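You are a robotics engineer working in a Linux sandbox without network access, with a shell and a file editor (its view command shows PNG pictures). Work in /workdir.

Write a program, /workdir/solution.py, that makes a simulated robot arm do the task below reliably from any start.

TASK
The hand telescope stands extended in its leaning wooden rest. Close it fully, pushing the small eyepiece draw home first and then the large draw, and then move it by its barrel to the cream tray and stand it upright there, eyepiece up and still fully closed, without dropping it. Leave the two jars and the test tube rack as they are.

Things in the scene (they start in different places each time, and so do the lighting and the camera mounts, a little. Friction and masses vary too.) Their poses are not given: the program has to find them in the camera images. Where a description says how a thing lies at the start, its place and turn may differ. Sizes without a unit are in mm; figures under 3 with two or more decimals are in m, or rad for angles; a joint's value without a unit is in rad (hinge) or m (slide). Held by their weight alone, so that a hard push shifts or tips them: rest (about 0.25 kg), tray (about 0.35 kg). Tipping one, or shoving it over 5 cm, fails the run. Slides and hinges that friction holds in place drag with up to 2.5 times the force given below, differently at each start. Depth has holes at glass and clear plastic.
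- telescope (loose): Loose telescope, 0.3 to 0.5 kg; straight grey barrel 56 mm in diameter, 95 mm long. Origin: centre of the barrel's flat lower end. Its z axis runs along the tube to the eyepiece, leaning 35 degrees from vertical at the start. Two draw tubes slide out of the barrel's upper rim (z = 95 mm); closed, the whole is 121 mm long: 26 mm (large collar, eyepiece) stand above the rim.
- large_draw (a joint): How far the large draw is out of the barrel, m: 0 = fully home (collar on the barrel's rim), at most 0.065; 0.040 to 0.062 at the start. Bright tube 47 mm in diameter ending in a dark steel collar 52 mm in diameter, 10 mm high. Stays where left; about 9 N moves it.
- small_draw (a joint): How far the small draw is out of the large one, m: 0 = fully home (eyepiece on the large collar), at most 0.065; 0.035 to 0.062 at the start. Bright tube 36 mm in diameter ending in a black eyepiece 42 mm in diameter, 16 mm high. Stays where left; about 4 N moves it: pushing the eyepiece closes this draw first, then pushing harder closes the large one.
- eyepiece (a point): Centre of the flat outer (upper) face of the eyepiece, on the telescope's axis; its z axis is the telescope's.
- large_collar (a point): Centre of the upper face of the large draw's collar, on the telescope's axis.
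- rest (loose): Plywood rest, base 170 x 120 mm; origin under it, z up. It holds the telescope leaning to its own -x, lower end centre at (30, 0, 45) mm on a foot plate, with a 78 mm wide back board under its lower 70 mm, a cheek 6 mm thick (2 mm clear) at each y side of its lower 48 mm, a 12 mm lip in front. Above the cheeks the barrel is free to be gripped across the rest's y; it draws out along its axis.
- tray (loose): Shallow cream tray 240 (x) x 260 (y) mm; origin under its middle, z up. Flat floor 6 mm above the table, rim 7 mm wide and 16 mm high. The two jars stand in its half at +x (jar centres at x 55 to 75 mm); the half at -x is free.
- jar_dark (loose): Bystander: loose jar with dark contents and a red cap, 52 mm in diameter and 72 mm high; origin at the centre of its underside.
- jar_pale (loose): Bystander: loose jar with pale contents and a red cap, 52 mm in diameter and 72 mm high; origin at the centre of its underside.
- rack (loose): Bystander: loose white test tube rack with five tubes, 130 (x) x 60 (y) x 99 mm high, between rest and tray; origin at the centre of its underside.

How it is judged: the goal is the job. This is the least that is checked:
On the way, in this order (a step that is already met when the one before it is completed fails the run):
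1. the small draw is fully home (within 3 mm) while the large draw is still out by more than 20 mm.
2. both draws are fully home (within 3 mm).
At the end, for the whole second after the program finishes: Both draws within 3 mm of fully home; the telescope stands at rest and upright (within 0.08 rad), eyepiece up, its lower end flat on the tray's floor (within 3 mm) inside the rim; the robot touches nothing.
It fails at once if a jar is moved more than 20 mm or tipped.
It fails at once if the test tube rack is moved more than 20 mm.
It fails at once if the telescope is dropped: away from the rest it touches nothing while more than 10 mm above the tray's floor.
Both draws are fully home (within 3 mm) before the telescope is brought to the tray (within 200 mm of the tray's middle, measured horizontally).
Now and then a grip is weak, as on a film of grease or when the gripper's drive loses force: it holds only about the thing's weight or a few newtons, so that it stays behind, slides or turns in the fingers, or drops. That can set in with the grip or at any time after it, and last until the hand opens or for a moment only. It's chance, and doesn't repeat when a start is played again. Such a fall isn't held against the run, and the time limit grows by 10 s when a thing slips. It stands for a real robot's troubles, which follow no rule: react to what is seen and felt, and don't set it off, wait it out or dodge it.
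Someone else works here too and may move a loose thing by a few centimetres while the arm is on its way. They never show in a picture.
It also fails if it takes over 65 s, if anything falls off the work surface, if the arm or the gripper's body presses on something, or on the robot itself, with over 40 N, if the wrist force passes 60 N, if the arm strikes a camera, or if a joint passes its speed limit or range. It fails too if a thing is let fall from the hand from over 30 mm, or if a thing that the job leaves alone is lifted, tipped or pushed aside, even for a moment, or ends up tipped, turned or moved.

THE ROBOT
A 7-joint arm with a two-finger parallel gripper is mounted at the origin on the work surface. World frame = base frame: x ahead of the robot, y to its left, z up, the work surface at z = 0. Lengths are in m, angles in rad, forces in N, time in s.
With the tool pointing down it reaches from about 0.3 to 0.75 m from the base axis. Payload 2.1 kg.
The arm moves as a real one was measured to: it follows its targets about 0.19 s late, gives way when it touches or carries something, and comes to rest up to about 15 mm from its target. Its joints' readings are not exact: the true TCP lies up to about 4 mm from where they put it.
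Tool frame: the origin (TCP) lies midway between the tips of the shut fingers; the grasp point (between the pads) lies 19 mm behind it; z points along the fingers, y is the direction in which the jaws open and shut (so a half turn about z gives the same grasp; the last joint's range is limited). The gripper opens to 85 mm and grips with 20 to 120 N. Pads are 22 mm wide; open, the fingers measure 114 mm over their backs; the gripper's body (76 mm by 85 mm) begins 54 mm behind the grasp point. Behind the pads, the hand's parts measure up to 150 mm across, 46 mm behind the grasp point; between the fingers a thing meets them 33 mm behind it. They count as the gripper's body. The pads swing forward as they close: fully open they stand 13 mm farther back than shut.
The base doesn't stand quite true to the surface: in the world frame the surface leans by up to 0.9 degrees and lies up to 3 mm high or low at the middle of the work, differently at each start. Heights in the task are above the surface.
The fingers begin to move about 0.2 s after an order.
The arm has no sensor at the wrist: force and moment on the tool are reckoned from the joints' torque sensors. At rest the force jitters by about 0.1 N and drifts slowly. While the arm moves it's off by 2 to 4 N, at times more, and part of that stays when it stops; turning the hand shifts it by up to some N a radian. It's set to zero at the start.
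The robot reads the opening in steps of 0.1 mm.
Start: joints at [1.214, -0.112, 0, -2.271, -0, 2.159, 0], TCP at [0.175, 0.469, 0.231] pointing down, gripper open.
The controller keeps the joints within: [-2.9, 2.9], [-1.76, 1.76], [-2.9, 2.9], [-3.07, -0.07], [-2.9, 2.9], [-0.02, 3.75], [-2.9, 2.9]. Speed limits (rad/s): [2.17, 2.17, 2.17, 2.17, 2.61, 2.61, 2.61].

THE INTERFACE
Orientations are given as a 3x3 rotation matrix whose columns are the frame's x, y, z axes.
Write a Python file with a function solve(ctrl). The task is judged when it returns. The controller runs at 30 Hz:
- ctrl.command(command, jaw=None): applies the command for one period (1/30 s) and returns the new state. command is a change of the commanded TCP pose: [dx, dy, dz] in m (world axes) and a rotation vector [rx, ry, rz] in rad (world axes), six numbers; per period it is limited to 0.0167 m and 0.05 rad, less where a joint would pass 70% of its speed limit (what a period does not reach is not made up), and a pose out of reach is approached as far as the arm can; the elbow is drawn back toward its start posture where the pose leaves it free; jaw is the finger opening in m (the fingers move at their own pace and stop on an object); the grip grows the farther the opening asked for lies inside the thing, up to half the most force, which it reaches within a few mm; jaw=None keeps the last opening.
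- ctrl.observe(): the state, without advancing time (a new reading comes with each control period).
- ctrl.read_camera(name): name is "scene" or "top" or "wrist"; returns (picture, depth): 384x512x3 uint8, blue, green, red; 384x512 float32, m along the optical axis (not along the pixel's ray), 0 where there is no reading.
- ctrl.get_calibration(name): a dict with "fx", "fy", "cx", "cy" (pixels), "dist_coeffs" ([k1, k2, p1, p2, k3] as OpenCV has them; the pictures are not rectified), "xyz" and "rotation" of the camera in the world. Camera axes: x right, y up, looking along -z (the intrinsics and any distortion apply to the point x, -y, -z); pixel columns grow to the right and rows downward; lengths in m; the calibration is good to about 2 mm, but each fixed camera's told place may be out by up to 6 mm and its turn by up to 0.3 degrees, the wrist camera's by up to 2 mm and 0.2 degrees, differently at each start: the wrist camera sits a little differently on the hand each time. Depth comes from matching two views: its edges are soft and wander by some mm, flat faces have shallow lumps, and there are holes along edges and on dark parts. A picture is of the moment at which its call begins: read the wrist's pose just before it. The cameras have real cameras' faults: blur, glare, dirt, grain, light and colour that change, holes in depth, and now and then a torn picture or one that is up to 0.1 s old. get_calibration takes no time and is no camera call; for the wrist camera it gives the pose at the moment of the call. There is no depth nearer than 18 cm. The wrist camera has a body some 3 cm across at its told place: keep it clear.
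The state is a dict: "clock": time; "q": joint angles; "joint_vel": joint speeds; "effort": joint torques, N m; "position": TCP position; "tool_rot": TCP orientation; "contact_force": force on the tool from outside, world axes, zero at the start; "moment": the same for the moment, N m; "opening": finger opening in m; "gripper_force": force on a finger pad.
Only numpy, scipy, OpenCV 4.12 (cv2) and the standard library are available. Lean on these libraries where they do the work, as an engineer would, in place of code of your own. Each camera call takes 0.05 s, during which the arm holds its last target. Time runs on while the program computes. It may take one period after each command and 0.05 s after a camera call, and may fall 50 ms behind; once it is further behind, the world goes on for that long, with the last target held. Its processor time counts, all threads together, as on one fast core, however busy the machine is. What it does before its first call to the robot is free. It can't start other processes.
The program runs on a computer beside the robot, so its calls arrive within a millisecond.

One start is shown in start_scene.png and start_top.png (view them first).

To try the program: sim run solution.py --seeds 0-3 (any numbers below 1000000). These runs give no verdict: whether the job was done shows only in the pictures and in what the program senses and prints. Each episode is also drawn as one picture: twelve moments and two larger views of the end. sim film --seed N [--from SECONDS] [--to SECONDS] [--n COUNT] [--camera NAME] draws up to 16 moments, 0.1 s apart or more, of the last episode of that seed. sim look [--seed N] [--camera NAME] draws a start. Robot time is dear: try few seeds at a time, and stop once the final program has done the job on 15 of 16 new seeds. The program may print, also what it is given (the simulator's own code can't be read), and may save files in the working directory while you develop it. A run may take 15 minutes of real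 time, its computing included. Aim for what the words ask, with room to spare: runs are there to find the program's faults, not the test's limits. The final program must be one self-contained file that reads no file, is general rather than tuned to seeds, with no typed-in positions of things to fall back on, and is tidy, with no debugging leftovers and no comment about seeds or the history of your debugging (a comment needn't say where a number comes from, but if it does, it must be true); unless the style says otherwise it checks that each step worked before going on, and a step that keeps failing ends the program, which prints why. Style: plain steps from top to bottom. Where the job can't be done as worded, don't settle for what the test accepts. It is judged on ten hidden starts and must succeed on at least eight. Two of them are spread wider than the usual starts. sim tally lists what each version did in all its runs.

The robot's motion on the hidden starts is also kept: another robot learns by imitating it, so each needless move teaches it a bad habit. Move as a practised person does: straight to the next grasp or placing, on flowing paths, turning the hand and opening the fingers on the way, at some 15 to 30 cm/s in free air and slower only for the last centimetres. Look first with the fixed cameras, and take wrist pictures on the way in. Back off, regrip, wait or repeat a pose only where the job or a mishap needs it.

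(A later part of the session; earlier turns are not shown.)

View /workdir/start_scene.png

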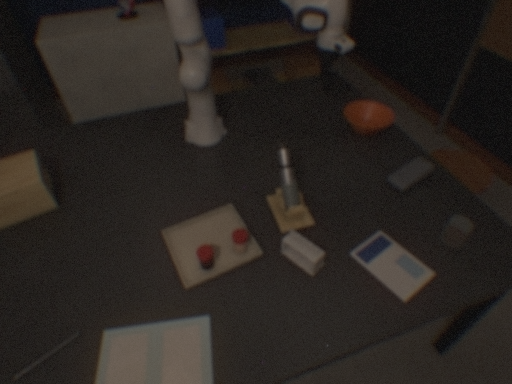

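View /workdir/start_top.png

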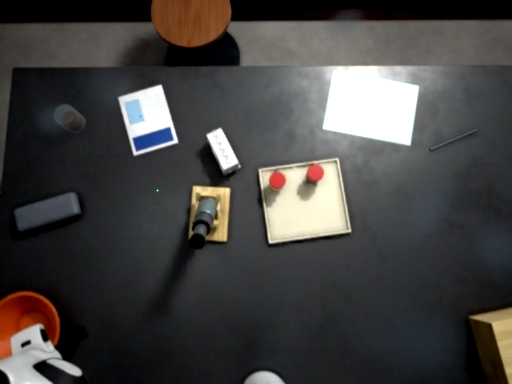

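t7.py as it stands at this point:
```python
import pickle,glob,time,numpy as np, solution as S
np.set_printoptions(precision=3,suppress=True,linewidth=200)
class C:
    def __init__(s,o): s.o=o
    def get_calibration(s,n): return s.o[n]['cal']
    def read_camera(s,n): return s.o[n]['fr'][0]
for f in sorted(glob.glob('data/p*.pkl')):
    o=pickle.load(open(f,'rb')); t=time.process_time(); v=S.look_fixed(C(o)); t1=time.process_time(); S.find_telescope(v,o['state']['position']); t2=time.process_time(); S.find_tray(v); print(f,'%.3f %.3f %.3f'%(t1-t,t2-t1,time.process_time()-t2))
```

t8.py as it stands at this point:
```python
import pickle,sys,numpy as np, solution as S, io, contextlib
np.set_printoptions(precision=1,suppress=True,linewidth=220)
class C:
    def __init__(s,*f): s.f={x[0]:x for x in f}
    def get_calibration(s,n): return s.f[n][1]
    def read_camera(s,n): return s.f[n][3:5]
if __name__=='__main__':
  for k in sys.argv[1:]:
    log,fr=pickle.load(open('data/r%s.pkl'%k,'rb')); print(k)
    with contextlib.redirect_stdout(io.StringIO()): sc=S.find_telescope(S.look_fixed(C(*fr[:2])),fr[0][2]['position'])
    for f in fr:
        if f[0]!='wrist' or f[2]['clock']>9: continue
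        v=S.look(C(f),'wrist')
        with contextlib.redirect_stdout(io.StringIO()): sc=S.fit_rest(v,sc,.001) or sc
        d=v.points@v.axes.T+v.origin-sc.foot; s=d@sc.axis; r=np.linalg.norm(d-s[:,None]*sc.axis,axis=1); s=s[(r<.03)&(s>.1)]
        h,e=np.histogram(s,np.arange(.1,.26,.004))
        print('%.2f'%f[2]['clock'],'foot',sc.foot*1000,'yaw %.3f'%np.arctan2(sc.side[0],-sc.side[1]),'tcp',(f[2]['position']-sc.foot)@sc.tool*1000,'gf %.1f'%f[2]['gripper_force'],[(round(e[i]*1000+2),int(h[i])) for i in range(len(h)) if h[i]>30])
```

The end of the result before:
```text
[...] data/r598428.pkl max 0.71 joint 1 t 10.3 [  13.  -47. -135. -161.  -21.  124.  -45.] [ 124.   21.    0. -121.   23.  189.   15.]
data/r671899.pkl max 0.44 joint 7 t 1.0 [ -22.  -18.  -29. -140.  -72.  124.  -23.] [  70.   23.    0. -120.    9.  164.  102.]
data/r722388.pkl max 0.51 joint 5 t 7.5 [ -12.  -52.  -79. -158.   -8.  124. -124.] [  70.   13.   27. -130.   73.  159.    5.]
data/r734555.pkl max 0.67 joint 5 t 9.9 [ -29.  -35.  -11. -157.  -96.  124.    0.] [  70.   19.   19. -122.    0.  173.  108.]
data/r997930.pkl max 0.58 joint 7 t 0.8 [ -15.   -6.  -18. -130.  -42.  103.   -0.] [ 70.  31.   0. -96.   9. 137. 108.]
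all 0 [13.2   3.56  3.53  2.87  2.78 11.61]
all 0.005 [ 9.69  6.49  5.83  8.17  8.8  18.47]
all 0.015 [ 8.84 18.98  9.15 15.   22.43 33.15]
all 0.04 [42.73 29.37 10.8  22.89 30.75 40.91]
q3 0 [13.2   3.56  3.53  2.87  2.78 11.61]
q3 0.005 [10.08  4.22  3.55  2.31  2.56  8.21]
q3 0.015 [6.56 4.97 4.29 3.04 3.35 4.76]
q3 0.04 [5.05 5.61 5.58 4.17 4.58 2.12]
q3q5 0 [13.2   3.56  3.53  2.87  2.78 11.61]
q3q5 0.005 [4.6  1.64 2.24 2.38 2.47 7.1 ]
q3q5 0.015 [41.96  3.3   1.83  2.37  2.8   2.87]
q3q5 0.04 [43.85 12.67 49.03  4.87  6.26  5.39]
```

```bash
cd /workdir; cat > t13.py <<'E'
import numpy as np, solution as S, sys
from scipy.spatial.transform import Rotation as Rot
from multiprocessing import Pool
np.set_printoptions(precision=2,suppress=True,linewidth=220)
VL=np.array([2.17]*4+[2.61]*3); LO=np.array([-2.9,-1.76,-2.9,-3.07,-2.9,-.02,-2.9]); HI=np.array([2.9,1.76,2.9,-.07,2.9,3.75,2.9])
q0=np.array([1.214,-.112,0,-2.271,0,2.159,0]); W=np.eye(7)[2]+.5*np.eye(7)[4]
class Sim:
    def __init__(s,q=q0): s.q=q.copy(); s.t=0; s.hist=[s.q]*6; s.dq=[]; s.err=0
    def observe(s):
        q=s.hist[-6]; P,R,_,_=S.kinematics(q); return dict(clock=s.t,q=q,position=P,tool_rot=R,contact_force=np.zeros(3),opening=0)
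    def command(s,c,jaw=None):
        q=s.q; P,R,J,_=S.kinematics(q); P2=P+c[:3]; R2=Rot.from_rotvec(c[3:]).as_matrix()@R
        dq=(np.eye(7)-np.linalg.pinv(J)@J)@((q0-q)*W)*.01
        for k in range(2):
            P,R,J,_=S.kinematics(q+dq); e=np.r_[P2-P,Rot.from_matrix(R2@R.T).as_rotvec()]; dq=dq+J.T@np.linalg.solve(J@J.T+1e-4*np.eye(6),e); dq=np.clip(q+dq,LO,HI)-q
        s.dq.append(np.max(abs(dq)*30/VL)); s.q=q+dq/max(1,s.dq[-1]/.7); s.hist.append(s.q); s.t+=1/30; return s.observe()
def run(a):
    seed,b1,b2=a; r=np.random.default_rng(seed); sg=r.choice([-1,1]); pose=[r.uniform(.45,.74),sg*r.uniform(.09,.33),r.uniform(-1,1),.055,.055]; spot=np.array([r.uniform(.42,.66),-sg*r.uniform(.12,.33),0])
    sc=S.scope_in_rest(S.View(0,np.zeros(3),np.eye(3)),pose); c=Sim(); arm=S.Arm(c)
    tilt=lambda b:Rot.from_rotvec(-np.radians(b)*sc.side).as_matrix()
    T1,T2=tilt(b1)@sc.tool,tilt(b2)@sc.tool
    assert T1[2,2]<=sc.tool[2,2]+1e-9
    def go(p,T,v,tol,**k):
        for i in range(300):
            if arm.head_for(p,T,v,**k)<tol: break
    go(sc.at(sc.length+.1),T1,.3,.035,beyond=.03,around_base=True); go(sc.at(sc.length),T1,.12,.01,beyond=.05); go(sc.at(.121),T1,.07,.002); go(sc.at(.062),T2,.1,.002)
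    go(sc.at(.14),T2,.15,.03,beyond=.1); go(spot+[0,0,.19],tilt(35)@T2,.25,.05,beyond=.1); go(spot+[0,0,.07],tilt(35)@T2,.2,.002)
    Q=np.array(c.hist); d=[]
    for q in Q[::3]:
        P,R,_,O=S.kinematics(q); pts=np.array([P+R@[-.076,.024,-.142],P-R[:,2]*.1,O[5],O[6]]); d.append(np.min(np.hypot(np.hypot(pts[:,0],pts[:,1]),np.maximum(pts[:,2]-.34,0))))
    return [np.degrees(Q[:,3].min()),np.degrees(Q[:,3].max()),np.degrees(abs(Q[:,4]).max()),np.degrees(Q[:,5].max()),np.degrees(abs(Q[:,6]).max()),np.degrees(abs(Q[:,2]).max()),max(c.dq),min(d),c.t]
if __name__=='__main__':
  for b in [(0,0),(12,12),(20,12),(17,17),(25,17),(35,17)]:
    R=np.array(Pool(4).map(run,[(i,*b) for i in range(120)])); print(b,'q4min q4max q5 q6 q7 q3 speed clear T'); print(np.percentile(R,[1,10,50,90,99],axis=0), 'sat',np.mean(R[:,6]>.7))
E
OMP_NUM_THREADS=1 python3 t13.py
```

```text
(0, 0) q4min q4max q5 q6 q7 q3 speed clear T
[[-175.9  -130.12   18.74  138.59   34.56   10.41    0.32    0.18    7.55]
 [-170.99 -128.87   25.36  141.92   44.15   14.47    0.39    0.22    7.9 ]
 [-153.97 -111.33   48.05  169.36   89.1    40.83    0.57    0.32    8.65]
 [-133.4   -90.89   85.84  192.08  116.83  123.24    1.62    0.42   10.11]
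 [-130.12  -59.54  111.31  203.62  125.23  146.48    4.14    0.43   10.79]] sat 0.35833333333333334
(12, 12) q4min q4max q5 q6 q7 q3 speed clear T
[[-172.66 -130.12   17.04  130.92   30.11   12.79    0.24    0.2     7.55]
 [-161.54 -122.52   21.82  139.79   36.49   18.12    0.31    0.26    7.87]
 [-148.09  -99.92   32.9   159.94   69.14   30.36    0.47    0.35    8.65]
 [-130.12  -73.04   52.86  175.13   96.52  112.32    0.81    0.43   10.11]
 [-130.12  -60.26   63.62  181.49  111.29  124.13    1.83    0.43   10.79]] sat 0.13333333333333333
(20, 12) q4min q4max q5 q6 q7 q3 speed clear T
[[-168.31 -130.12   13.14  131.16   28.97   16.1     0.22    0.22    7.54]
 [-157.06 -122.15   18.2   140.28   36.42   21.83    0.31    0.28    7.87]
 [-142.79  -99.64   31.16  159.58   69.12   31.1     0.45    0.37    8.65]
 [-130.12  -73.01   52.95  174.69   97.96   70.97    0.72    0.43   10.11]
 [-130.12  -60.13   57.77  181.9   115.78  117.33    1.48    0.43   10.79]] sat 0.10833333333333334
(17, 17) q4min q4max q5 q6 q7 q3 speed clear T
[[-168.48 -129.75   14.28  128.4    28.14   13.32    0.21    0.21    7.55]
 [-157.87 -118.61   16.99  138.03   32.49   18.37    0.29    0.27    7.87]
 [-144.91  -94.02   24.37  154.89   64.34   29.29    0.44    0.36    8.65]
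 [-130.12  -65.96   41.96  168.28   96.9    80.52    0.68    0.43   10.11]
 [-130.12  -48.49   53.01  173.48  109.41  119.56    1.18    0.43   10.79]] sat 0.1
(25, 17) q4min q4max q5 q6 q7 q3 speed clear T
[[-165.38 -129.75    9.92  128.4    26.04   15.67    0.22    0.23    7.54]
 [-154.04 -117.56   13.42  137.55   30.75   21.12    0.28    0.29    7.87]
 [-139.88  -93.9    23.22  153.93   61.63   29.54    0.41    0.37    8.65]
 [-130.12  -66.58   39.06  168.09   96.04   58.41    0.62    0.43   10.11]
 [-130.12  -48.55   45.47  173.25  109.86   78.87    0.75    0.43   10.79]] sat 0.03333333333333333
(35, 17) q4min q4max q5 q6 q7 q3 speed clear T
[[-165.29 -129.75    6.65  128.39   22.45   19.06    0.31    0.26    7.54]
 [-153.99 -114.39   12.19  137.81   30.55   23.12    0.34    0.31    7.87]
 [-137.04  -91.92   21.63  154.22   59.59   30.6     0.43    0.39    8.65]
 [-130.12  -66.58   36.49  167.77   94.13   50.31    0.63    0.43   10.11]
 [-130.12  -48.57   40.8   172.91  108.07   59.82    0.72    0.43   10.79]] sat 0.025
```

```bash
cd /workdir; cat > t14.py <<'E'
import pickle,glob,numpy as np, solution as S
from t8 import C
from scipy.optimize import least_squares
np.set_printoptions(precision=1,suppress=True,linewidth=220)
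for f in sorted(glob.glob('data/r*.pkl')):
    log,fr=pickle.load(open(f,'rb')); g=np.array([l[0]['gripper_force'] for l in log]); i=np.where(g>50)[0]
    if not len(i): continue
    out='%s gf min %.0f '%(f,g[i[0]:i[-1]].min())
    for name in ('scene','top'):
        x=[x for x in fr if x[0]==name][1]; P=S.look(C(x),name).points; st=x[2]; R=st['tool_rot']; L=(P-st['position'])@R
        L=L[(np.hypot(L[:,0],L[:,1])<.075)&(L[:,2]>.008)&(L[:,2]<.1)].astype(float)
        if len(L)<40: out+=' none'; continue
        def res(p):
            a=np.array([np.sin(p[3]),0,-np.cos(p[3])]); d=L-(p[:3]-a*.069); s=d@a; return S.telescope_distance(s,np.linalg.norm(d-s[:,None]*a,axis=1))
        r=[least_squares(res,[0,0,0,t],loss='cauchy',f_scale=.004,x_scale=[1,1,1,15]) for t in (0,.4,-.4)]; r=min(r,key=lambda r:r.cost)
        out+=' %s n %d off %s tilt %.1f good %.2f'%(name,len(L),r.x[:3]*1000,np.degrees(r.x[3]),np.mean(abs(r.fun)<.008))
    print(out)
E
python3 t14.py
```

```text
data/r022763.pkl gf min 64  scene n 176 off [-7.5  1.   7.2] tilt -2.6 good 0.96 none
data/r114137.pkl gf min 65  scene n 209 off [ 1.3 -2.7  2.7] tilt -0.2 good 0.94 none
data/r186873.pkl gf min 64  scene n 219 off [-4.4  7.4  4.5] tilt 6.0 good 0.98 none
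data/r207472.pkl gf min 64  scene n 266 off [ 2.6 -2.3  5.8] tilt -0.9 good 0.95 none
data/r231032.pkl gf min 64  scene n 228 off [-11.5  -3.1   4.4] tilt 1.1 good 0.98 none
data/r565787.pkl gf min 65  scene n 265 off [-4.4 -3.8 20.5] tilt 2.1 good 0.95 none
data/r598428.pkl gf min 66  scene n 226 off [-7.6 -5.1 12.9] tilt -0.6 good 0.96 none
data/r671899.pkl gf min 65  scene n 246 off [-5.3 -7.5 25.6] tilt 4.7 good 0.98 none
data/r722388.pkl gf min 64  scene n 191 off [ 2.7 -0.7 19.3] tilt 5.6 good 0.95 none
data/r734555.pkl gf min 65  scene n 218 off [-6.2 -0.8 13.3] tilt 3.3 good 0.99 none
data/r997930.pkl gf min 64  scene n 271 off [-11.1  -0.6  20.7] tilt 3.0 good 0.98 none
```

```bash
cd /workdir; cp solution.py v1.py; cat > solution.py <<'E'
"""Close the hand telescope in its rest, then stand it upright on the tray.

Everything is found by fitting shapes to depth pictures, as the colours change too much.
The shut fingertips push the draws home; the hand then opens, slides down over the
eyepiece, grips the barrel and carries it over. solve(), at the end, lists the steps.
"""
from collections import deque, namedtuple

import cv2
import numpy as np
from scipy import ndimage
from scipy.optimize import least_squares
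from scipy.spatial import cKDTree
from scipy.spatial.transform import Rotation

cv2.setNumThreads(0)

# The things (m, rad)
LEAN = np.radians(35)
FOOT_HEIGHT = 0.045         # of the telescope's lower end in the rest
CLOSED = 0.121              # length with both draws home
TRAY_FLOOR = 0.006

# The robot
PERIOD = 1 / 30
LAG = 0.21                  # s by which the arm follows its target
LINKS = ((0, 0.333, 0), (0, 0, -1), (0, 0.316, 1), (0.0825, 0, 1),
         (-0.0825, 0.384, -1), (0, 0, 1), (0.088, 0, 1))      # a, d, quarter turns of twist
TOOL_LENGTH = 0.281
JOINT_LOW = np.array([-2.9, -1.76, -2.9, -3.07, -2.9, -0.02, -2.9])
JOINT_HIGH = np.array([2.9, 1.76, 2.9, -0.07, 2.9, 3.75, 2.9])
JOINT_SPEED = np.array([2.17, 2.17, 2.17, 2.17, 2.61, 2.61, 2.61])
JOINT_STIFFNESS = np.array([450, 420, 800, 300, 100, 300, 100])    # N m / rad, roughly
TIP_EDGE = 0.009            # from the TCP to where the tilted fingertips touch the eyepiece
JAW_OPEN = 0.085
JAW_GRIP = 0.046            # wider than the eyepiece, so that a slip cannot pull out the small draw
CARRY_HEIGHT = 0.19         # of the TCP: the telescope hangs clear of rest and rack

# The cameras
FIXED_NOISE = 0.003
WRIST_NOISE = 0.001
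CELL = 0.005                # of the height map
MAP_CORNER = np.array([0.15, -0.6])
MAP_SHAPE = (160, 240)

UP = np.array([0.0, 0.0, 1.0])
STILL = np.zeros(3)


class Failure(Exception):
    """A step did not work and cannot be made good."""


def norm(v):
    return float(np.linalg.norm(v))


def unit(v):
    return v / max(norm(v), 1e-9)


def limit(v, most):
    return unit(v) * min(norm(v), most)


def across(v, axis):
    """The part of v that is square to the axis."""
    return v - (v @ axis) * axis


def about_z(angle):
    c, s = np.cos(angle), np.sin(angle)
    return np.array([[c, -s, 0], [s, c, 0], [0, 0, 1]])


def turn_between(start, end):
    return Rotation.from_matrix(end @ start.T).as_rotvec()


def turned(frame, rotvec):
    return Rotation.from_rotvec(rotvec).as_matrix() @ frame


# ------------------------------------------------------------------ the arm

def kinematics(q):
    """TCP position, tool frame and Jacobian at the joint angles q."""
    pos, rot, origins, axes = np.zeros(3), np.eye(3), [], []
    for (a, d, twist), angle in zip(LINKS, q):
        if twist:
            rot = rot @ [[1, 0, 0], [0, 0, -twist], [0, twist, 0]]
        pos = pos + rot @ [a, 0, d]
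        rot = rot @ about_z(angle)
        origins.append(pos)
        axes.append(rot[:, 2])
    pos = pos + TOOL_LENGTH * rot[:, 2]
    return pos, rot, np.hstack([np.cross(axes, pos - origins), axes]).T


def joint_move(jacobian, move):
    return jacobian.T @ np.linalg.solve(jacobian @ jacobian.T + 1e-4 * np.eye(6), move)


def reachable(q, goal, tool):
    """Whether a straight move from the joint angles q stays well inside the joints' ranges."""
    for steps_left in range(12, -2, -1):
        pos, rot, jacobian = kinematics(q)
        gap = np.r_[goal - pos, turn_between(rot, tool)]
        q = q + joint_move(jacobian, gap / max(steps_left, 1))
        if np.any(q < JOINT_LOW + 0.15) or np.any(q > JOINT_HIGH - 0.15) or q[3] > -0.6:
            return False
    return norm(gap) < 0.005


class Arm:
    """Moves a reference pose (pos, rot) smoothly and trims the target so that the soft arm follows it."""

    def __init__(self, ctrl):
        self.ctrl = ctrl
        self.state = ctrl.observe()
        self.recent = deque([self.state], maxlen=4)
        self.trim = np.zeros(6)
        self.jaw = None
        self.ease_off()
        self.sent_pos, self.sent_rot = self.pos, self.rot

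    tcp = property(lambda self: self.state["position"])
    tool = property(lambda self: self.state["tool_rot"])
    clock = property(lambda self: self.state["clock"])
    opening = property(lambda self: self.state["opening"])
    pad_force = property(lambda self: self.state["gripper_force"])

    def force(self):
        return np.mean([state["contact_force"] for state in self.recent], axis=0)

    def velocity(self):
        old = self.recent[0]
        return (self.tcp - old["position"]) / max(self.clock - old["clock"], PERIOD)

    def compliance(self):
        """How far the TCP gives way, in m/N."""
        jacobian = kinematics(self.state["q"])[2][:3]
        return (jacobian / JOINT_STIFFNESS) @ jacobian.T

    def ease_off(self):
        """Puts the reference where the arm is, which ends any pressing."""
        self.pos, self.rot = self.tcp, self.tool
        self.twist = np.zeros(6)
        self.trail = deque([(self.clock, self.pos, self.rot)])

    def during(self, seconds):
        """Loop over this to repeat something for no longer than the given time."""
        end = self.ctrl.observe()["clock"] + seconds
        while self.clock < end:
            yield

    def step(self, velocity=STILL, spin=STILL, touching=False, preload=STILL):
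        """One period at the given velocity. While touching something the trim is left alone."""
        state = self.ctrl.observe()
        dt = PERIOD + min(state["clock"] - self.clock, 0.06)
        while len(self.trail) > 1 and self.trail[1][0] < state["clock"] - LAG + PERIOD / 2:
            self.trail.popleft()
        if not touching:
            _, pos, rot = self.trail[0]
            self.trim += np.r_[2.4 * (pos - state["position"]), 1.5 * turn_between(state["tool_rot"], rot)] * dt
            self.trim = np.r_[limit(self.trim[:3], 0.08), limit(self.trim[3:], 0.3)]

        wanted = np.r_[velocity, spin]
        rates = joint_move(kinematics(state["q"])[2], wanted)
        wanted /= max(1.0, np.max(abs(rates) / JOINT_SPEED) / 0.5)
        self.twist[:3] += limit(wanted[:3] - self.twist[:3], 0.8 * dt)
        self.twist[3:] += limit(wanted[3:] - self.twist[3:], 3.0 * dt)
        self.pos = self.pos + self.twist[:3] * dt
        self.rot = turned(self.rot, self.twist[3:] * dt)
        self.trail.append((state["clock"], self.pos, self.rot))

        shift = limit(self.pos + self.trim[:3] + preload - self.sent_pos, 0.0166)
        turn = limit(turn_between(self.sent_rot, turned(self.rot, self.trim[3:])), 0.049)
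        self.sent_pos, self.sent_rot = self.sent_pos + shift, turned(self.sent_rot, turn)
        self.state = self.ctrl.command(np.r_[shift, turn], self.jaw)
        self.recent.append(self.state)

    def head_for(self, goal, tool, speed, beyond=0.0, touching=False, round_base=False):
        """One period toward a pose, braking to stop `beyond` past it. Returns the distance left."""
        way = goal - self.pos
        if round_base:
            (r0, a0), (r1, a1) = [(np.hypot(*p[:2]), np.arctan2(p[1], p[0])) for p in (self.pos, goal)]
            way = (way + about_z(a0) @ [r1 - r0, r0 * (a1 - a0), way[2]]) / 2
        turn = turn_between(self.rot, tool)
        left = norm(way) + beyond
        speed = min(speed, np.sqrt(0.8 * left), 6 * left)
        duration = max(norm(way) / max(speed, 1e-6), norm(turn) / 1.1, PERIOD)
        self.step(way / duration, limit(turn / max(0.6 * duration, 0.17), 1.2), touching)
        return norm(goal - self.pos)

    def move(self, goal, tool, speed, flow=0.0, **how):
        """Moves to a pose, or with `flow` to that far short of it, without slowing to a stop."""
        for _ in self.during(8):
            if self.head_for(goal, tool, speed, beyond=flow, **how) < max(flow, 0.002):
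                return
        raise Failure("the arm did not get to where it was sent")


# ------------------------------------------------------------------ the telescope

class Scope(namedtuple("Scope", "foot axis side length")):
    """The telescope: centre of its lower end, its axis, the direction to grip it across, its length."""

    def at(self, s):
        return self.foot + s * self.axis

    def by_lean(self, upright, in_rest, lying):
        return np.interp(np.arccos(min(self.axis[2], 1)), [0, LEAN, np.pi / 2], [upright, in_rest, lying])

    @property
    def tool(self):
        """The hand comes from the eyepiece's end, but steeper than the tube, which keeps the wrist bent."""
        steeper = np.radians(self.by_lean(0, 15, 50))
        z = -np.cos(steeper) * self.axis - np.sin(steeper) * unit(across(UP, self.axis))
        y = unit(across(self.side, z))
        return np.c_[np.cross(y, z), y, z]

    @property
    def grip(self):
        """Where the TCP goes: pads on the upper barrel, the eyepiece still clear of the palm."""
        return self.at(self.by_lean(0.081, 0.081, 0.07)) + self.by_lean(0.019, 0.019, 0.014) * self.tool[:, 2]

    def cylindrical(self, points):
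        """The points' places along the axis and their distances from it."""
        s = (points - self.foot) @ self.axis
        return s, np.linalg.norm(points - self.foot - s[:, None] * self.axis, axis=1)


def solid_distance(*gaps):
    """Signed distance from a box or cylinder, given those from each pair of its faces."""
    gaps = np.array(gaps)
    return np.sqrt((np.maximum(gaps, 0) ** 2).sum(0)) + np.minimum(gaps.max(0), 0)


def telescope_distance(s, r, length=CLOSED):
    collar = 0.105 + (length - CLOSED) / 2
    parts = ((0, 0.095, 0.028), (0, collar, 0.0235), (collar - 0.01, collar, 0.026),
             (0, length, 0.018), (length - 0.016, length, 0.021))
    return np.min([solid_distance(np.maximum(lo - s, s - hi), r - radius) for lo, hi, radius in parts], axis=0)


def rest_distances(points, pose, length):
    """Distances from the rest and from the telescope in it; pose is the x, y and yaw of the lower end."""
    x, y, z = ((points - [pose[0], pose[1], 0]) @ about_z(pose[2])).T
    y = abs(y)
    n = x * np.cos(LEAN) + (z - FOOT_HEIGHT) * np.sin(LEAN)
    s = -x * np.sin(LEAN) + (z - FOOT_HEIGHT) * np.cos(LEAN)
    base = solid_distance(abs(x + 0.03) - 0.085, y - 0.06, z - 0.012)
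    prop = solid_distance(abs(x + 0.026) - 0.046, y - 0.03, z - 0.0615)
    board = solid_distance(abs(n + 0.032) - 0.004, y - 0.039, abs(s - 0.031) - 0.039)
    cheeks = solid_distance(abs(n + 0.009) - 0.019, abs(y - 0.033) - 0.003, abs(s - 0.024) - 0.024)
    return np.min([base, prop, board, cheeks], axis=0), telescope_distance(s, np.hypot(n, y), length)


# ------------------------------------------------------------------ seeing

class View(namedtuple("View", "points origin axes noise")):
    """Depth points in a frame that lies on the work surface, and that frame in the robot's world."""

    def to_world(self, points):
        return points @ self.axes.T + self.origin

    def to_surface(self, points):
        return (points - self.origin) @ self.axes

    def between(self, low, high):
        return self.points[(self.points[:, 2] > low) & (self.points[:, 2] < high)]


RAYS = {}


def look(ctrl, name):
    cal = ctrl.get_calibration(name)
    depth = ctrl.read_camera(name)[1]
    if name not in RAYS:
        pixels = np.indices(depth.shape, np.float32)[::-1].reshape(2, -1).T
        matrix = np.array([[cal["fx"], 0, cal["cx"]], [0, cal["fy"], cal["cy"]], [0, 0, 1]])
        x, y = cv2.undistortPoints(pixels[:, None].copy(), matrix, np.asarray(cal["dist_coeffs"]))[:, 0].T
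        RAYS[name] = np.c_[x, -y, -np.ones_like(x)]
    depth = depth.ravel()
    points = (RAYS[name] * depth[:, None]) @ np.float32(cal["rotation"]).T + np.float32(cal["xyz"])
    x, y, z = points.T
    points = points[(depth > 0) & (abs(x - 0.55) < 0.4) & (abs(y) < 0.6) & (z > -0.04)]

    low = thin(points[points[:, 2] < 0.04], 2000)
    terms, keep, plane = np.c_[low[:, :2], np.ones(len(low))], slice(None), np.zeros(3)
    for band in (0.012, 0.006, 0.004, 0.004) if len(low) else ():
        plane = np.linalg.lstsq(terms[keep], low[keep, 2], rcond=None)[0]
        keep = abs(terms @ plane - low[:, 2]) < band
    origin, axes = plane[2] * UP, turned(np.eye(3), [plane[1], -plane[0], 0])
    points = (points - np.float32(origin)) @ np.float32(axes)
    if name == "wrist":
        return View(points, origin, axes, WRIST_NOISE)
    return View(points, np.zeros(3), np.eye(3), FIXED_NOISE)     # their heights are best taken from the surface


def look_fixed(ctrl):
    top, scene = look(ctrl, "top"), look(ctrl, "scene")
    return top._replace(points=np.vstack([top.points, scene.points]))


def thin(points, most):
    return points[np.linspace(0, len(points) - 1, min(most, len(points))).astype(int)].astype(float)


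def map_cells(points):
    """Each point's cell of the height map, as a flat index."""
    cells = ((points[:, :2] - MAP_CORNER) / CELL).astype(int)
    return np.ravel_multi_index(cells.T, MAP_SHAPE, mode="clip")


def map_sums(points, values=None):
    return np.float32(np.bincount(map_cells(points), values, np.prod(MAP_SHAPE))).reshape(MAP_SHAPE)


def clusters(points, least):
    """The groups of points that hang together as seen from above, largest first."""
    dense = cv2.boxFilter(map_sums(points), -1, (3, 3), normalize=False) >= 8
    labels = ndimage.label(dense)[0].ravel()[map_cells(points)]
    sizes = np.bincount(labels)
    return [points[labels == i].astype(float) for i in np.argsort(-sizes) if i and sizes[i] >= least]


def seated(view, pose, length):
    axes = view.axes @ about_z(pose[2])
    foot = view.to_world(np.array([pose[0], pose[1], FOOT_HEIGHT]))
    return Scope(foot, axes @ [-np.sin(LEAN), 0, np.cos(LEAN)], -axes[:, 1], length)


def rest_pose(view, scope):
    return np.r_[view.to_surface(scope.foot)[:2], np.arctan2(scope.side[0], -scope.side[1])]


def fit_rest(view, guess, measure=False, search=False):
    """Fits the rest with the telescope in it, near the guess; `measure` renews the length. None if it fails."""
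    pose, length = rest_pose(view, guess), guess.length
    raised = view.between(0.006 + view.noise, 0.285)
    x, y, z = ((raised - [pose[0], pose[1], 0]) @ about_z(pose[2])).T
    margin = 0.06 if search else 0.025
    near = (abs(x + 0.05) < 0.105 + margin) & (abs(y) < 0.06 + margin)
    base, body, tube = [raised[near & (z > lo) & (z <= hi)] for lo, hi in ((0, 0.02), (0.02, 0.11), (0.11, 1))]
    if len(base) < 100 or len(body) < 100:
        return None
    points = np.vstack([thin(base, 220), thin(body, 220), thin(tube, 220)])

    def distance(pose, points=points):
        return np.minimum(*rest_distances(points, pose, length))

    if search:
        shifts = np.mgrid[-6:7, -6:7, :1].reshape(3, -1).T * 0.01
        few = np.vstack([thin(base, 25), thin(body, 35), thin(tube, 25)])
        misfit = abs(distance(pose, (few - shifts[:, None]).reshape(-1, 3))).reshape(len(shifts), -1)
        pose[:2] += shifts[np.minimum(misfit, 0.015).sum(1).argmin(), :2]
    for scale in (4, 1.5):
        fit = least_squares(distance, pose, loss="cauchy", f_scale=scale * view.noise,
                            x_scale=[0.01, 0.01, 0.08], ftol=2e-3, max_nfev=8)
        pose = fit.x
        s, r = seated(view, pose, length).cylindrical(view.to_world(tube))
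        if measure and np.sum(r < 0.025) > 60:
            length = np.clip(np.sort(s[r < 0.025])[-20] - 1.5 * view.noise, CLOSED, CLOSED + 0.13)
    if np.mean(abs(distance(pose)) < 3 * view.noise) > 0.75:
        return seated(view, pose, length)
    return None if search else fit_rest(view, guess, measure, search=True)


def find_telescope(view, hand):
    """The extended telescope is the one tall, slanting thing, apart from the hand."""
    tall = view.between(0.115, 0.285)
    for tube in clusters(tall[np.linalg.norm(tall[:, :2] - hand[:2], axis=1) > 0.14], 150)[:3]:
        slope = np.polyfit(tube[:, 2], tube[:, :2], 1)[0]
        yaw = np.arctan2(-slope[1], -slope[0])
        centre = tube.mean(0)
        foot = centre + about_z(yaw)[:, 0] * ((centre[2] - FOOT_HEIGHT) * np.tan(LEAN) - 0.02)
        scope = fit_rest(view, seated(view, [foot[0], foot[1], yaw], CLOSED + 0.1), measure=True)
        if scope and scope.length > CLOSED + 0.04:
            return scope
    return None


def fit_closed(points, middle, axis, noise):
    """Fits the closed telescope to the points. Returns the share of them it explains, its middle and its axis."""
    square = np.linalg.svd(axis[None])[2][1:]

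    def distance(p):
        axis_now = unit(axis + p[3:] @ square)
        return telescope_distance(*Scope(p[:3] - CLOSED / 2 * axis_now, axis_now, None, CLOSED).cylindrical(points))

    p = np.r_[middle, 0, 0]
    for scale in (4, 1.5):
        p = least_squares(lambda p: np.r_[distance(p), 0.01 * p[3:]], p, loss="cauchy", f_scale=scale * noise,
                          x_scale=[0.01, 0.01, 0.01, 0.2, 0.2], ftol=3e-3, max_nfev=10).x
    return np.mean(np.exp(-(distance(p) / (3 * noise)) ** 2)), p[:3], unit(axis + p[3:] @ square)


def find_closed(view, others, near, radius):
    """The closed telescope, standing or lying among the points that are not the other things. None if unseen."""
    points = view.between(0.024, 0.14)
    points = points[np.linalg.norm(points[:, :2] - near[:2], axis=1) < radius]
    points = points[cKDTree(others).query(points, distance_upper_bound=0.016)[0] > 0.016]
    fits = []
    for blob in clusters(points, 100)[:3]:
        blob = thin(blob, 400)
        top = np.percentile(blob[:, 2], 95)
        if top > 0.1:
            guesses = [(np.r_[blob[blob[:, 2] > top - 0.015, :2].mean(0), top - CLOSED / 2], UP)]
        else:
            flat = across(np.linalg.svd(blob - blob.mean(0), full_matrices=False)[2][0], UP)
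            ends = np.percentile((blob - blob.mean(0)) @ unit(flat), [2, 98])
            middle = np.r_[(blob.mean(0) + ends.mean() * unit(flat))[:2], top - 0.028]
            guesses = [(middle, unit(flat)), (middle, -unit(flat))] if 0.085 < np.ptp(ends) < 0.15 else []
        fits += [fit_closed(blob, middle, axis, view.noise) for middle, axis in guesses]
    share, middle, axis = max(fits, key=lambda fit: fit[0], default=(0, None, None))
    if share < 0.6:
        return None
    axis = view.axes @ (UP if axis[2] > 0.98 else axis)
    side = np.cross(axis, UP if axis[2] < 0.98 else [1, 0, 0])
    return Scope(view.to_world(middle) - CLOSED / 2 * axis, axis, unit(side), CLOSED)


Tray = namedtuple("Tray", "centre yaw")


def find_tray(view, before=None):
    """Matches the tray's floor and rim to the height map, near where it was before if that is known."""
    low = view.between(-0.02, 0.022)
    count, total = map_sums(low), map_sums(low, low[:, 2])
    filled = cv2.blur(total, (7, 7)) / np.maximum(cv2.blur(count, (7, 7)), 0.01)
    height = np.where(count > 0, total / np.maximum(count, 1), filled)
    corner, yaws = np.zeros(2, int), np.radians(np.arange(-44, 45, 4))
    if before:
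        corner = np.maximum(((before.centre[:2] - MAP_CORNER) / CELL).astype(int) - 50, 0)
        height = height[corner[0]:corner[0] + 101, corner[1]:corner[1] + 101]
        yaws = before.yaw + np.radians(np.arange(-16, 17, 4))
    grid = np.mgrid[-36:37, -36:37, :1].reshape(3, -1).T * CELL
    best, tray = 0.45, None
    for yaw in yaws:
        x, y, _ = abs(grid @ about_z(yaw)).T
        outside = np.maximum(x - 0.12, y - 0.13).reshape(73, 73)
        shape = np.float32(np.select([outside > 0, outside > -0.007], [0, 0.016], TRAY_FLOOR))
        match = cv2.matchTemplate(height, cv2.blur(shape, (3, 3)), cv2.TM_CCOEFF_NORMED)
        if match.max() > best:
            best, cell = match.max(), np.unravel_index(match.argmax(), match.shape)
            tray = Tray(np.r_[MAP_CORNER + (corner + cell + 36.5) * CELL, TRAY_FLOOR], yaw)
    return tray


def on_tray(tray, points, margin):
    local = abs((points - tray.centre) @ about_z(tray.yaw))
    return (local[..., 0] < 0.113 - margin) & (local[..., 1] < 0.123 - margin)


def free_spot(view, tray, wish):
    """The place on the tray's floor nearest the wish that is well clear of rim and jars."""
    spots = tray.centre + np.mgrid[-10:11, -10:11, :1].reshape(3, -1).T * CELL @ about_z(tray.yaw).T
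    cost = np.linalg.norm((spots - wish)[:, :2], axis=1)
    jars = view.between(0.045, 0.09)
    jars = clusters(jars[on_tray(tray, jars, -0.01)], 40)
    if jars:
        room = cKDTree(np.vstack(jars)[:, :2]).query(spots[:, :2])[0]
        cost += 5 * np.maximum(0.07 - room, 0)
    return spots[cost.argmin()]


def other_things(view, scope):
    """Points of all that stands on the surface, except the telescope and its rest."""
    points = np.vstack([np.zeros((0, 3))] + clusters(view.between(0.022, 0.13), 40))
    return points[np.minimum(*rest_distances(points, rest_pose(view, scope), scope.length)) > 0.03]


def hand_is_clear(things, tcp, tool):
    """Whether the open hand and its camera, coming in along the fingers, miss the things."""
    x, y, z = ((things - tcp) @ tool).T
    fingers = (abs(x) < 0.02) & (abs(y) < 0.063) & (z < 0)
    linkage = (abs(x) < 0.028) & (abs(y) < 0.083) & (z < -0.04)
    body = (np.hypot(x, y) < 0.055) & (z < -0.065)
    camera = (abs(x + 0.076) < 0.035) & (abs(y) < 0.065) & (z < -0.115)
    return np.sum(fingers | linkage | body | camera) < 12


# ------------------------------------------------------------------ the steps

def survey(arm):
    """Finds the telescope, the tray and the things to keep clear of with the fixed cameras."""
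    for _ in range(5):
        view = look_fixed(arm.ctrl)
        scope, tray = find_telescope(view, arm.tcp), find_tray(view)
        if scope and tray:
            return scope, tray, other_things(view, scope)
    raise Failure("cannot find the " + ("tray" if scope else "telescope"))


def touch_point(scope, s):
    """Where the TCP is when the fingertips' edge is on the axis at s."""
    return scope.at(s) - TIP_EDGE * scope.tool[:, 0]


def reach_eyepiece(arm, scope):
    """Brings the shut fingertips to the eyepiece, taking wrist pictures on the way in."""
    arm.jaw = 0.0
    arm.move(touch_point(scope, scope.length) - 0.1 * scope.tool[:, 2], scope.tool, 0.3, flow=0.04, round_base=True)
    fits, looked, sure = [], 0.0, False
    for _ in arm.during(6):
        goal, tool = touch_point(scope, scope.length), scope.tool
        gap = (goal - arm.pos) @ tool[:, 2]
        aside = norm(across(goal - arm.tcp, tool[:, 2]))
        ready = sure and aside < 0.005
        if ready and gap < 0.01:
            return scope
        speed = np.clip(3 * gap, 0.055, 0.16) if ready else np.clip(3 * (gap - 0.015 - aside), -0.05, 0.16)
        arm.step(limit(4 * across(goal - arm.pos, tool[:, 2]), 0.2) + speed * tool[:, 2],
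                 5 * turn_between(arm.rot, tool))
        if arm.clock > looked + 0.2 and (fits or aside < 0.03):
            fit = fit_rest(look(arm.ctrl, "wrist"), scope, measure=(goal - arm.tcp) @ tool[:, 2] > 0.05)
            looked, sure = arm.clock, False
            if fit:
                # A picture may be stale or torn: go by the one of the last three that agrees best with the others.
                fits = [fit] + fits[:2]
                apart = [[norm(across(a.at(fit.length) - b.at(fit.length), tool[:, 2])) for a in fits] for b in fits]
                scope = fits[np.argmin(np.sum(apart, axis=1))]
                sure = min(apart[0][1:], default=1) < 0.004
    raise Failure("the wrist camera does not confirm where the eyepiece is")


def large_draw_is_in(view, scope):
    """Whether the large collar's face shows on the barrel, as it does only with the small draw still out."""
    s, r = scope.cylindrical(view.to_world(view.between(0.09, 0.17)))
    return np.sum((s > 0.1) & (s < 0.112) & (r > 0.019) & (r < 0.028)) > 170


def push_home(arm, scope):
    """Pushes the eyepiece along the axis. Returns whether it came up against the stop where that should be."""
    tool = scope.tool
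    line = touch_point(scope, 0)
    # A push along the axis would slide the rest away. The target is set off sideways to make the force steeper.
    heading = -scope.axis - 0.5 * unit(across(UP, scope.axis))
    preload, sliding, stopped, order_seen = np.zeros(3), 0.0, False, False
    for _ in arm.during(7):
        s = (arm.tcp - line) @ scope.axis
        push = 2 * arm.pad_force
        if s > CLOSED + 0.012:
            sliding = push
        stopped = s < CLOSED + 0.012 and push > max(sliding, 10) + 4
        missed = s < scope.length - 0.025 and push < 1 and sliding < 1
        if stopped or missed or push > 32 or s < CLOSED - 0.025:
            break
        if s < CLOSED + 0.03 and not order_seen:
            order_seen = True
            if push > 7 and large_draw_is_in(look(arm.ctrl, "wrist"), scope):
                arm.ease_off()
                arm.move(arm.tcp + 0.04 * scope.axis, tool, 0.15)
                raise Failure("the large draw gave way before the small one, and cannot be drawn out again")
        soon = s - 0.012
        expected = np.interp(soon, [CLOSED, CLOSED + 0.008, CLOSED + 0.045, CLOSED + 0.06], [push + 4, 11, 11, 6])
        force = max(push, expected) if soon < scope.length else 0
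        preload += 0.4 * (force * across(arm.compliance() @ heading, scope.axis) - preload)
        speed = np.clip(3 * (s - CLOSED - 0.008), 0.03, 0.07)
        arm.step(4 * across(line - arm.pos, scope.axis) - speed * scope.axis, touching=True, preload=preload)
    arm.ease_off()
    arm.trim[:3] = across(arm.trim[:3], scope.axis) + 0.006 * scope.axis
    for _ in range(3):
        arm.step(touching=True)
    return stopped


def close_draws(arm, scope):
    """Closes both draws and returns the closed telescope, with the fingers opening above it."""
    for _ in range(3):
        scope = reach_eyepiece(arm, scope)
        if push_home(arm, scope):
            arm.jaw = JAW_OPEN
            for _ in range(4):
                arm.step(touching=True)
            for _ in range(3):
                closed = fit_rest(look(arm.ctrl, "wrist"), scope._replace(length=CLOSED))
                if closed and abs((arm.tcp - touch_point(closed, CLOSED)) @ closed.axis) < 0.008:
                    return closed
        print("The push did not end at the stop; trying again.")
        s = (arm.tcp - scope.foot) @ scope.axis
        arm.move(arm.tcp + (scope.length + 0.02 - s) * scope.axis, scope.tool, 0.2, flow=0.02)
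    raise Failure("the draws do not go fully home")


def grip_barrel(arm, scope):
    """Slides the open fingers over the barrel and shuts them. Returns whether they hold it firmly."""
    tool, goal = scope.tool, scope.grip
    way_in = scope.axis if scope.axis[2] > 0.7 else -tool[:, 2]
    arm.jaw = JAW_OPEN
    for _ in arm.during(4):
        if norm(arm.tcp - goal) < 0.007:
            break
        height = (arm.pos - goal) @ way_in
        lined_up = arm.opening > 0.04 and norm(across(arm.tcp - goal, way_in)) < 0.008
        speed = np.clip(5 * (height if lined_up else min(height - 0.045, 0.01)), 0 if height > 0 else -0.05, 0.11)
        arm.step(4 * across(goal - arm.pos, way_in) - speed * way_in * (arm.opening > 0.02),
                 5 * turn_between(arm.rot, tool), touching=arm.opening < 0.02)
        if arm.opening > 0.075 and arm.pad_force > 5:
            arm.ease_off()
            return False
    else:
        return False
    arm.jaw = JAW_GRIP
    for _ in arm.during(1.0):
        arm.head_for(goal, tool, 0.1, touching=arm.pad_force > 2)
        if arm.pad_force > 40 and abs(arm.opening - arm.recent[-2]["opening"]) < 0.0003:
            return on_barrel(arm)
    return False


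def on_barrel(arm):
    return 0.0525 < arm.opening < 0.059


def in_hand(arm):
    return arm.opening > JAW_GRIP + 0.002


def lower_until_touch(arm, down, expected, tool):
    """Moves along `down` until the load is borne, which is expected with the TCP at `expected`."""
    free = arm.force()
    for _ in arm.during(4):
        left = (expected - arm.tcp) @ down
        rise, speed = -(arm.force() - free) @ down, arm.velocity() @ down
        ahead = (arm.pos - arm.tcp) @ down
        if speed > 0.025:
            free += 0.2 * (arm.force() - free)
        if rise > 14 or (speed < 0.012 and ahead > 0.01 and rise > (2.5 if left < 0.005 else 7)) or not in_hand(arm):
            arm.ease_off()
            return
        if ahead > 0.05 or left < -0.025:
            break
        speed = np.clip(3.2 * ((expected - arm.pos) @ down), 0.04, 0.16)
        arm.step(limit(4 * across(expected - arm.pos, down), 0.15) + speed * down, 5 * turn_between(arm.rot, tool),
                 touching=left < 0.012 or rise > 4)
    arm.ease_off()
    raise Failure("the telescope did not touch down where it should")


def lift(arm, scope):
    """Draws the telescope out of the rest, or lifts it. If it slides in the fingers, it is put back."""
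    way_out = scope.axis if scope.axis[2] > 0.7 else UP
    start, tool = arm.tcp, arm.rot
    for _ in arm.during(3):
        if arm.head_for(start + 0.085 * way_out, tool, 0.18, beyond=0.05) < 0.025:
            return True
        if not on_barrel(arm):
            break
    if in_hand(arm):
        lower_until_touch(arm, -way_out, start + 0.03 * way_out, tool)
    return False


def upright_tool(arm, foot, axis, spot, things):
    """The hand's turn, nearest its present one, that stands the telescope (foot, axis in the tool) on the spot."""
    tool = Rotation.align_vectors(UP, arm.rot @ axis)[0].as_matrix() @ arm.rot
    for yaw in sorted(np.radians(np.arange(-150, 181, 30)), key=abs):
        option = about_z(yaw) @ tool
        tcp = spot - option @ foot
        if hand_is_clear(things, tcp, option) and reachable(arm.state["q"], tcp + 0.06 * UP, option):
            return option
    raise Failure("the hand cannot stand the telescope on the tray from this grip")


def way_round(start, end, things):
    """Points to pass between start and end, if needed, so that the load never hangs over the things."""
    share = np.linspace(0.25, 0.75, 15)[:, None]
    tree = cKDTree(things[:, :2])
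    for inward in np.arange(0, 0.1, 0.02):
        via = (start + end) / 2 - inward * unit(across(start + end, UP))
        path = np.where(share < 0.5, start + 2 * share * (via - start), end + 2 * (1 - share) * (via - end))
        if tree.query(path[:, :2], distance_upper_bound=0.055)[0].min() > 0.055:
            break
    return [via] if inward else []


def hang_in_hand(arm, view, foot, axis):
    """The telescope's foot and axis in the tool frame, corrected if it is seen to have turned in the fingers."""
    points = (view.between(0.085, 0.25) - arm.tcp) @ arm.tool
    pads = foot + (CLOSED - 0.042) * axis
    s, _ = Scope(foot, axis, None, CLOSED).cylindrical(points)
    points = thin(points[(np.linalg.norm(points - pads, axis=1) < 0.13) & (s < 0.05)], 200)
    if len(points) < 60:
        return foot, axis
    share, middle, seen = fit_closed(points, foot + CLOSED / 2 * axis, axis, view.noise)
    seen = unit(seen * [1, 0, 1])
    if share < 0.6 or seen @ axis > np.cos(np.radians(11)):
        return foot, axis
    print("The telescope has turned in the fingers.")
    return pads - (pads - middle) @ seen * seen - CLOSED / 2 * seen, seen


def carry(arm, scope, tray, things):
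    """Carries the gripped telescope to the tray and sets it down. Returns the tray as last seen."""
    foot, axis = (scope.foot - arm.tcp) @ arm.tool * [1, 0, 1], unit(scope.axis @ arm.tool * [1, 0, 1])
    if not lift(arm, scope):
        return tray
    spot = tray.centre + about_z(tray.yaw) @ [-0.05, 0.025 * np.sign(arm.tcp[1] - tray.centre[1]), 0]
    tool = upright_tool(arm, foot, axis, spot, things)

    def over(place):
        return np.r_[place[:2], CARRY_HEIGHT]

    arm.move(over(arm.pos + 0.02 * unit(spot - arm.pos)), arm.rot, 0.2, flow=0.035)
    route = way_round(over(arm.pos), over(spot), things)
    looks = [0.17, 0.05]
    for _ in arm.during(8):
        if not in_hand(arm):
            return tray
        if route:
            if arm.head_for(route[0], tool, 0.26, beyond=0.2) < 0.06:
                route.pop()
            continue
        left = arm.head_for(over(spot - tool @ foot), tool, 0.26, beyond=0.03)
        if left < looks[0] and norm(turn_between(arm.rot, tool)) < 0.3:
            looks.pop(0)
            view = look(arm.ctrl, "scene")
            tray = find_tray(view, tray) or tray
            spot = free_spot(view, tray, spot)
            if not looks:
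                break
            foot, axis = hang_in_hand(arm, view, foot, axis)
            tool = upright_tool(arm, foot, axis, spot, things)
    else:
        raise Failure("the arm did not get to the tray")

    tcp = spot - tool @ foot
    arm.move(tcp + 0.085 * UP, tool, 0.2, flow=0.03)
    floor = look(arm.ctrl, "wrist").to_world(spot)[2]
    lower_until_touch(arm, -UP, tcp + (floor - spot[2]) * UP, tool)
    return tray


def let_go(arm, way_out):
    """Opens the fingers and draws them off the telescope."""
    arm.jaw = JAW_OPEN
    for _ in arm.during(1.0):
        arm.step(touching=True)
        if arm.opening > 0.062:
            break
    arm.move(arm.pos + 0.095 * way_out, arm.rot, 0.2)


def find_again(arm, rest, others, near):
    """Where the telescope is now: still in the rest, or standing or lying somewhere near."""
    for _ in range(4):
        view = look_fixed(arm.ctrl)
        barrel = rest_distances(view.between(0.105, 0.16), rest_pose(view, rest), CLOSED)[1]
        if np.sum(abs(barrel) < 0.008) > 80:
            return rest
        wood = view.between(0.02, 0.11)
        wood = wood[rest_distances(wood, rest_pose(view, rest), CLOSED)[0] < 0.015]
        scope = find_closed(view, np.vstack([others, wood]), near, 0.6)
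        if scope:
            return scope
    raise Failure("cannot find the telescope any more")


def stands_on(tray, scope):
    return scope.axis[2] > 0.99 and abs(scope.foot[2] - TRAY_FLOOR) < 0.012 and on_tray(tray, scope.foot, 0.02)


def reach_again(arm, scope, rest, others):
    """After a mishap: takes a close look at the telescope and brings the open hand before it."""
    if scope is rest:
        for _ in range(3):
            seen = fit_rest(look(arm.ctrl, "wrist"), rest)
            if seen:
                arm.move(seen.grip + 0.075 * seen.axis, seen.tool, 0.2, flow=0.02)
                return seen
        raise Failure("the wrist camera does not find the rest")

    wood = rest.foot + np.mgrid[-12:5, -4:5, -3:6].reshape(3, -1).T * 0.01 @ about_z(np.arctan2(rest.side[0], -rest.side[1])).T
    things = np.vstack([others, wood[rest_distances(wood, rest_pose(View(None, 0, np.eye(3), 0), rest), CLOSED)[0] < 0.008]])
    upright = Rotation.align_vectors(-UP, arm.rot[:, 2])[0].as_matrix() @ arm.rot
    for _ in range(6):
        arm.move(np.r_[scope.at(CLOSED / 2)[:2], 0.21] + 0.06 * upright[:, 0], upright, 0.28)
        for _ in range(5):
            arm.step()
        seen = find_closed(look(arm.ctrl, "wrist"), things, scope.at(CLOSED / 2), 0.2)
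        still = seen and norm(seen.foot - scope.foot) < 0.006
        scope = seen or scope
        if still:
            break
    else:
        raise Failure("the telescope does not show clearly, or does not lie still")

    angles = np.arange(0, 360, 20 if scope.axis[2] > 0.98 else 180)
    options = [scope._replace(side=turned(scope.side, np.radians(angle) * scope.axis)) for angle in angles]
    for option in sorted(options, key=lambda option: norm(turn_between(arm.rot, option.tool))):
        if hand_is_clear(things, option.grip, option.tool) and reachable(arm.state["q"], option.grip, option.tool):
            arm.move(option.grip - 0.1 * option.tool[:, 2], option.tool, 0.25, flow=0.02)
            return option
    raise Failure("the hand cannot get at the telescope where it is now")


def solve(ctrl):
    arm = Arm(ctrl)
    try:
        # 1. Find the telescope, the tray and the bystanders.
        scope, tray, others = survey(arm)

        # 2. Push the eyepiece: the small draw goes home, then the large one.
        rest = scope = close_draws(arm, scope)

        for _ in range(4):
            # 3. Grip the barrel, carry the telescope to the tray and set it down.
            if grip_barrel(arm, scope):
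                tray = carry(arm, scope, tray, others)

            # 4. Let go and see that it stands there. If it slipped on the way, fetch it from where it is.
            near = arm.tcp
            at_rest = norm(near - rest.grip) < 0.09
            let_go(arm, rest.axis if at_rest else UP)
            scope = find_again(arm, rest, others, near)
            if stands_on(tray, scope):
                print("The telescope stands closed on the tray.")
                return
            print("The telescope is not standing on the tray; gripping it again.")
            scope = reach_again(arm, scope, rest, others)
        raise Failure("the telescope keeps slipping")
    except Failure as reason:
        print("Stopped:", reason)
E
cat >> rec.py <<'E'

def _fmt(r):
    if isinstance(r,Scope): return 'foot %s axis %s yaw %.3f len %.1f'%((r.foot*1000).round(1),r.axis.round(2),np.arctan2(r.side[0],-r.side[1]),r.length*1000)
    if isinstance(r,Tray): return str(r.centre*1000)+' %.2f'%r.yaw
    if isinstance(r,tuple): return ' | '.join(_fmt(x) for x in r)
    if isinstance(r,np.ndarray) and r.size>9: return str(r.shape)
    return str(r).replace('\n','')
_A=[]
_init=Arm.__init__
def _i(s,c): _init(s,c); _A[:]=[s]
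Arm.__init__=_i
def _trace(n):
    f=globals()[n]
    def g(*a,**k):
        r=f(*a,**k); A=_A[0]; print('  %.2f %s -> %s  tcp %s op %.1f gf %.1f'%(A.clock,n,_fmt(r),(A.tcp*1000).round(),A.opening*1000,A.pad_force)); return r
    globals()[n]=g
for _n in 'survey reach_eyepiece large_draw_is_in push_home close_draws grip_barrel lift way_round free_spot lower_until_touch carry find_again find_closed reach_again'.split(): _trace(_n)
E
cat > t7.py <<'E'
import pickle,glob,time,numpy as np, solution as S
from t8 import C
np.set_printoptions(precision=3,suppress=True,linewidth=200)
rng=np.random.default_rng(0)
for f in sorted(glob.glob('data/r*.pkl')):
    log,fr=pickle.load(open(f,'rb')); v=S.look_fixed(C(*fr[:2])); t1=time.process_time(); sc=S.find_telescope(v,fr[0][2]['position']); tr=S.find_tray(v); o=S.other_things(v,sc); t2=time.process_time()
    W=[x for x in fr if x[0]=='wrist'][1]; w=S.look(C(W),'wrist'); g=S.fit_rest(w,sc,True); ok=0; T=[]
    for k in range(20):
        a=rng.uniform(0,6.3); d=rng.uniform(.02,.055); p=S.rest_pose(w,g)+[d*np.cos(a),d*np.sin(a),rng.uniform(-.3,.3)]; t=time.process_time()
        h=S.fit_rest(w,S.seated(w,p,sc.length),True); T.append(time.process_time()-t); ok+= 0 if h is None else 1 if S.norm(h.at(.22)-g.at(.22))<.003 else 100
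    sn=[x for x in fr if x[0]=='scene']; out=''
    if len(sn)>2:
        t=time.process_time(); v2=S.look(C(sn[1]),'scene'); t3=S.find_tray(v2,tr); sp=S.free_spot(v2,t3,t3.centre); out=(t3.centre-tr.centre,(sp-t3.centre)@S.about_z(t3.yaw),round(time.process_time()-t,3))
        e=S.find_closed(S.look_fixed(C(*[x for x in fr if x[0]!='wrist'][-2:])),o,sp,.2); out=(out,e and (e.foot,S.stands_on(tr,e)))
    print(f[6:12],'%.3f'%(t2-t1),'len %.0f %.0f'%(sc.length*1e3,g.length*1e3),'basin',ok,'%.3f'%max(T),out)
E
sed -i 's/^import pickle,sys,numpy as np, solution as S, io/import pickle,sys,numpy as np, v1 as S, io/' t8.py; OMP_NUM_THREADS=1 python3 t7.py
```

```text
022763 0.059 len 216 217 basin 20 0.025 ((array([0., 0., 0.]), array([-0.005,  0.005,  0.   ]), 0.018), (array([0.45 , 0.128, 0.004]), np.True_))
114137 0.055 len 231 234 basin 20 0.026 ((array([ 0.   , -0.005,  0.   ]), array([-0.01 , -0.005,  0.   ]), 0.029), (array([0.549, 0.164, 0.006]), np.True_))
170243 0.035 len 210 214 basin 20 0.016 
186873 0.037 len 216 222 basin 20 0.015 ((array([ 0.   , -0.005,  0.   ]), array([0., 0., 0.]), 0.019), (array([ 0.605, -0.223,  0.005]), np.True_))
207472 0.034 len 210 212 basin 20 0.021 ((array([0.   , 0.005, 0.   ]), array([-0.01 , -0.005,  0.   ]), 0.017), (array([ 0.609, -0.286,  0.005]), np.True_))
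231032 0.031 len 232 235 basin 20 0.015 ((array([-0.005,  0.   ,  0.   ]), array([-0.01,  0.  ,  0.  ]), 0.02), (array([ 0.631, -0.155,  0.004]), np.True_))
565787 0.057 len 210 213 basin 119 0.025 ((array([0., 0., 0.]), array([-0.025,  0.01 ,  0.   ]), 0.025), (array([ 0.602, -0.265,  0.005]), np.True_))
598428 0.046 len 239 243 basin 20 0.024 ((array([-0.005,  0.005,  0.   ]), array([-0.015,  0.005,  0.   ]), 0.027), (array([0.534, 0.229, 0.005]), np.True_))
671899 0.053 len 225 229 basin 20 0.023 ((array([0.   , 0.005, 0.   ]), array([-0.01, -0.  ,  0.  ]), 0.03), (array([ 0.463, -0.31 ,  0.007]), np.True_))
722388 0.067 len 210 212 basin 119 0.024 ((array([-0.005,  0.005,  0.   ]), array([0., 0., 0.]), 0.019), (array([0.435, 0.26 , 0.006]), np.True_))
734555 0.039 len 206 210 basin 20 0.031 ((array([-0.005,  0.005,  0.   ]), array([0., 0., 0.]), 0.018), (array([0.468, 0.298, 0.003]), np.True_))
997930 0.034 len 223 228 basin 20 0.015 ((array([-0.005,  0.   ,  0.   ]), array([0., 0., 0.]), 0.024), (array([ 0.595, -0.214,  0.001]), np.True_))
```

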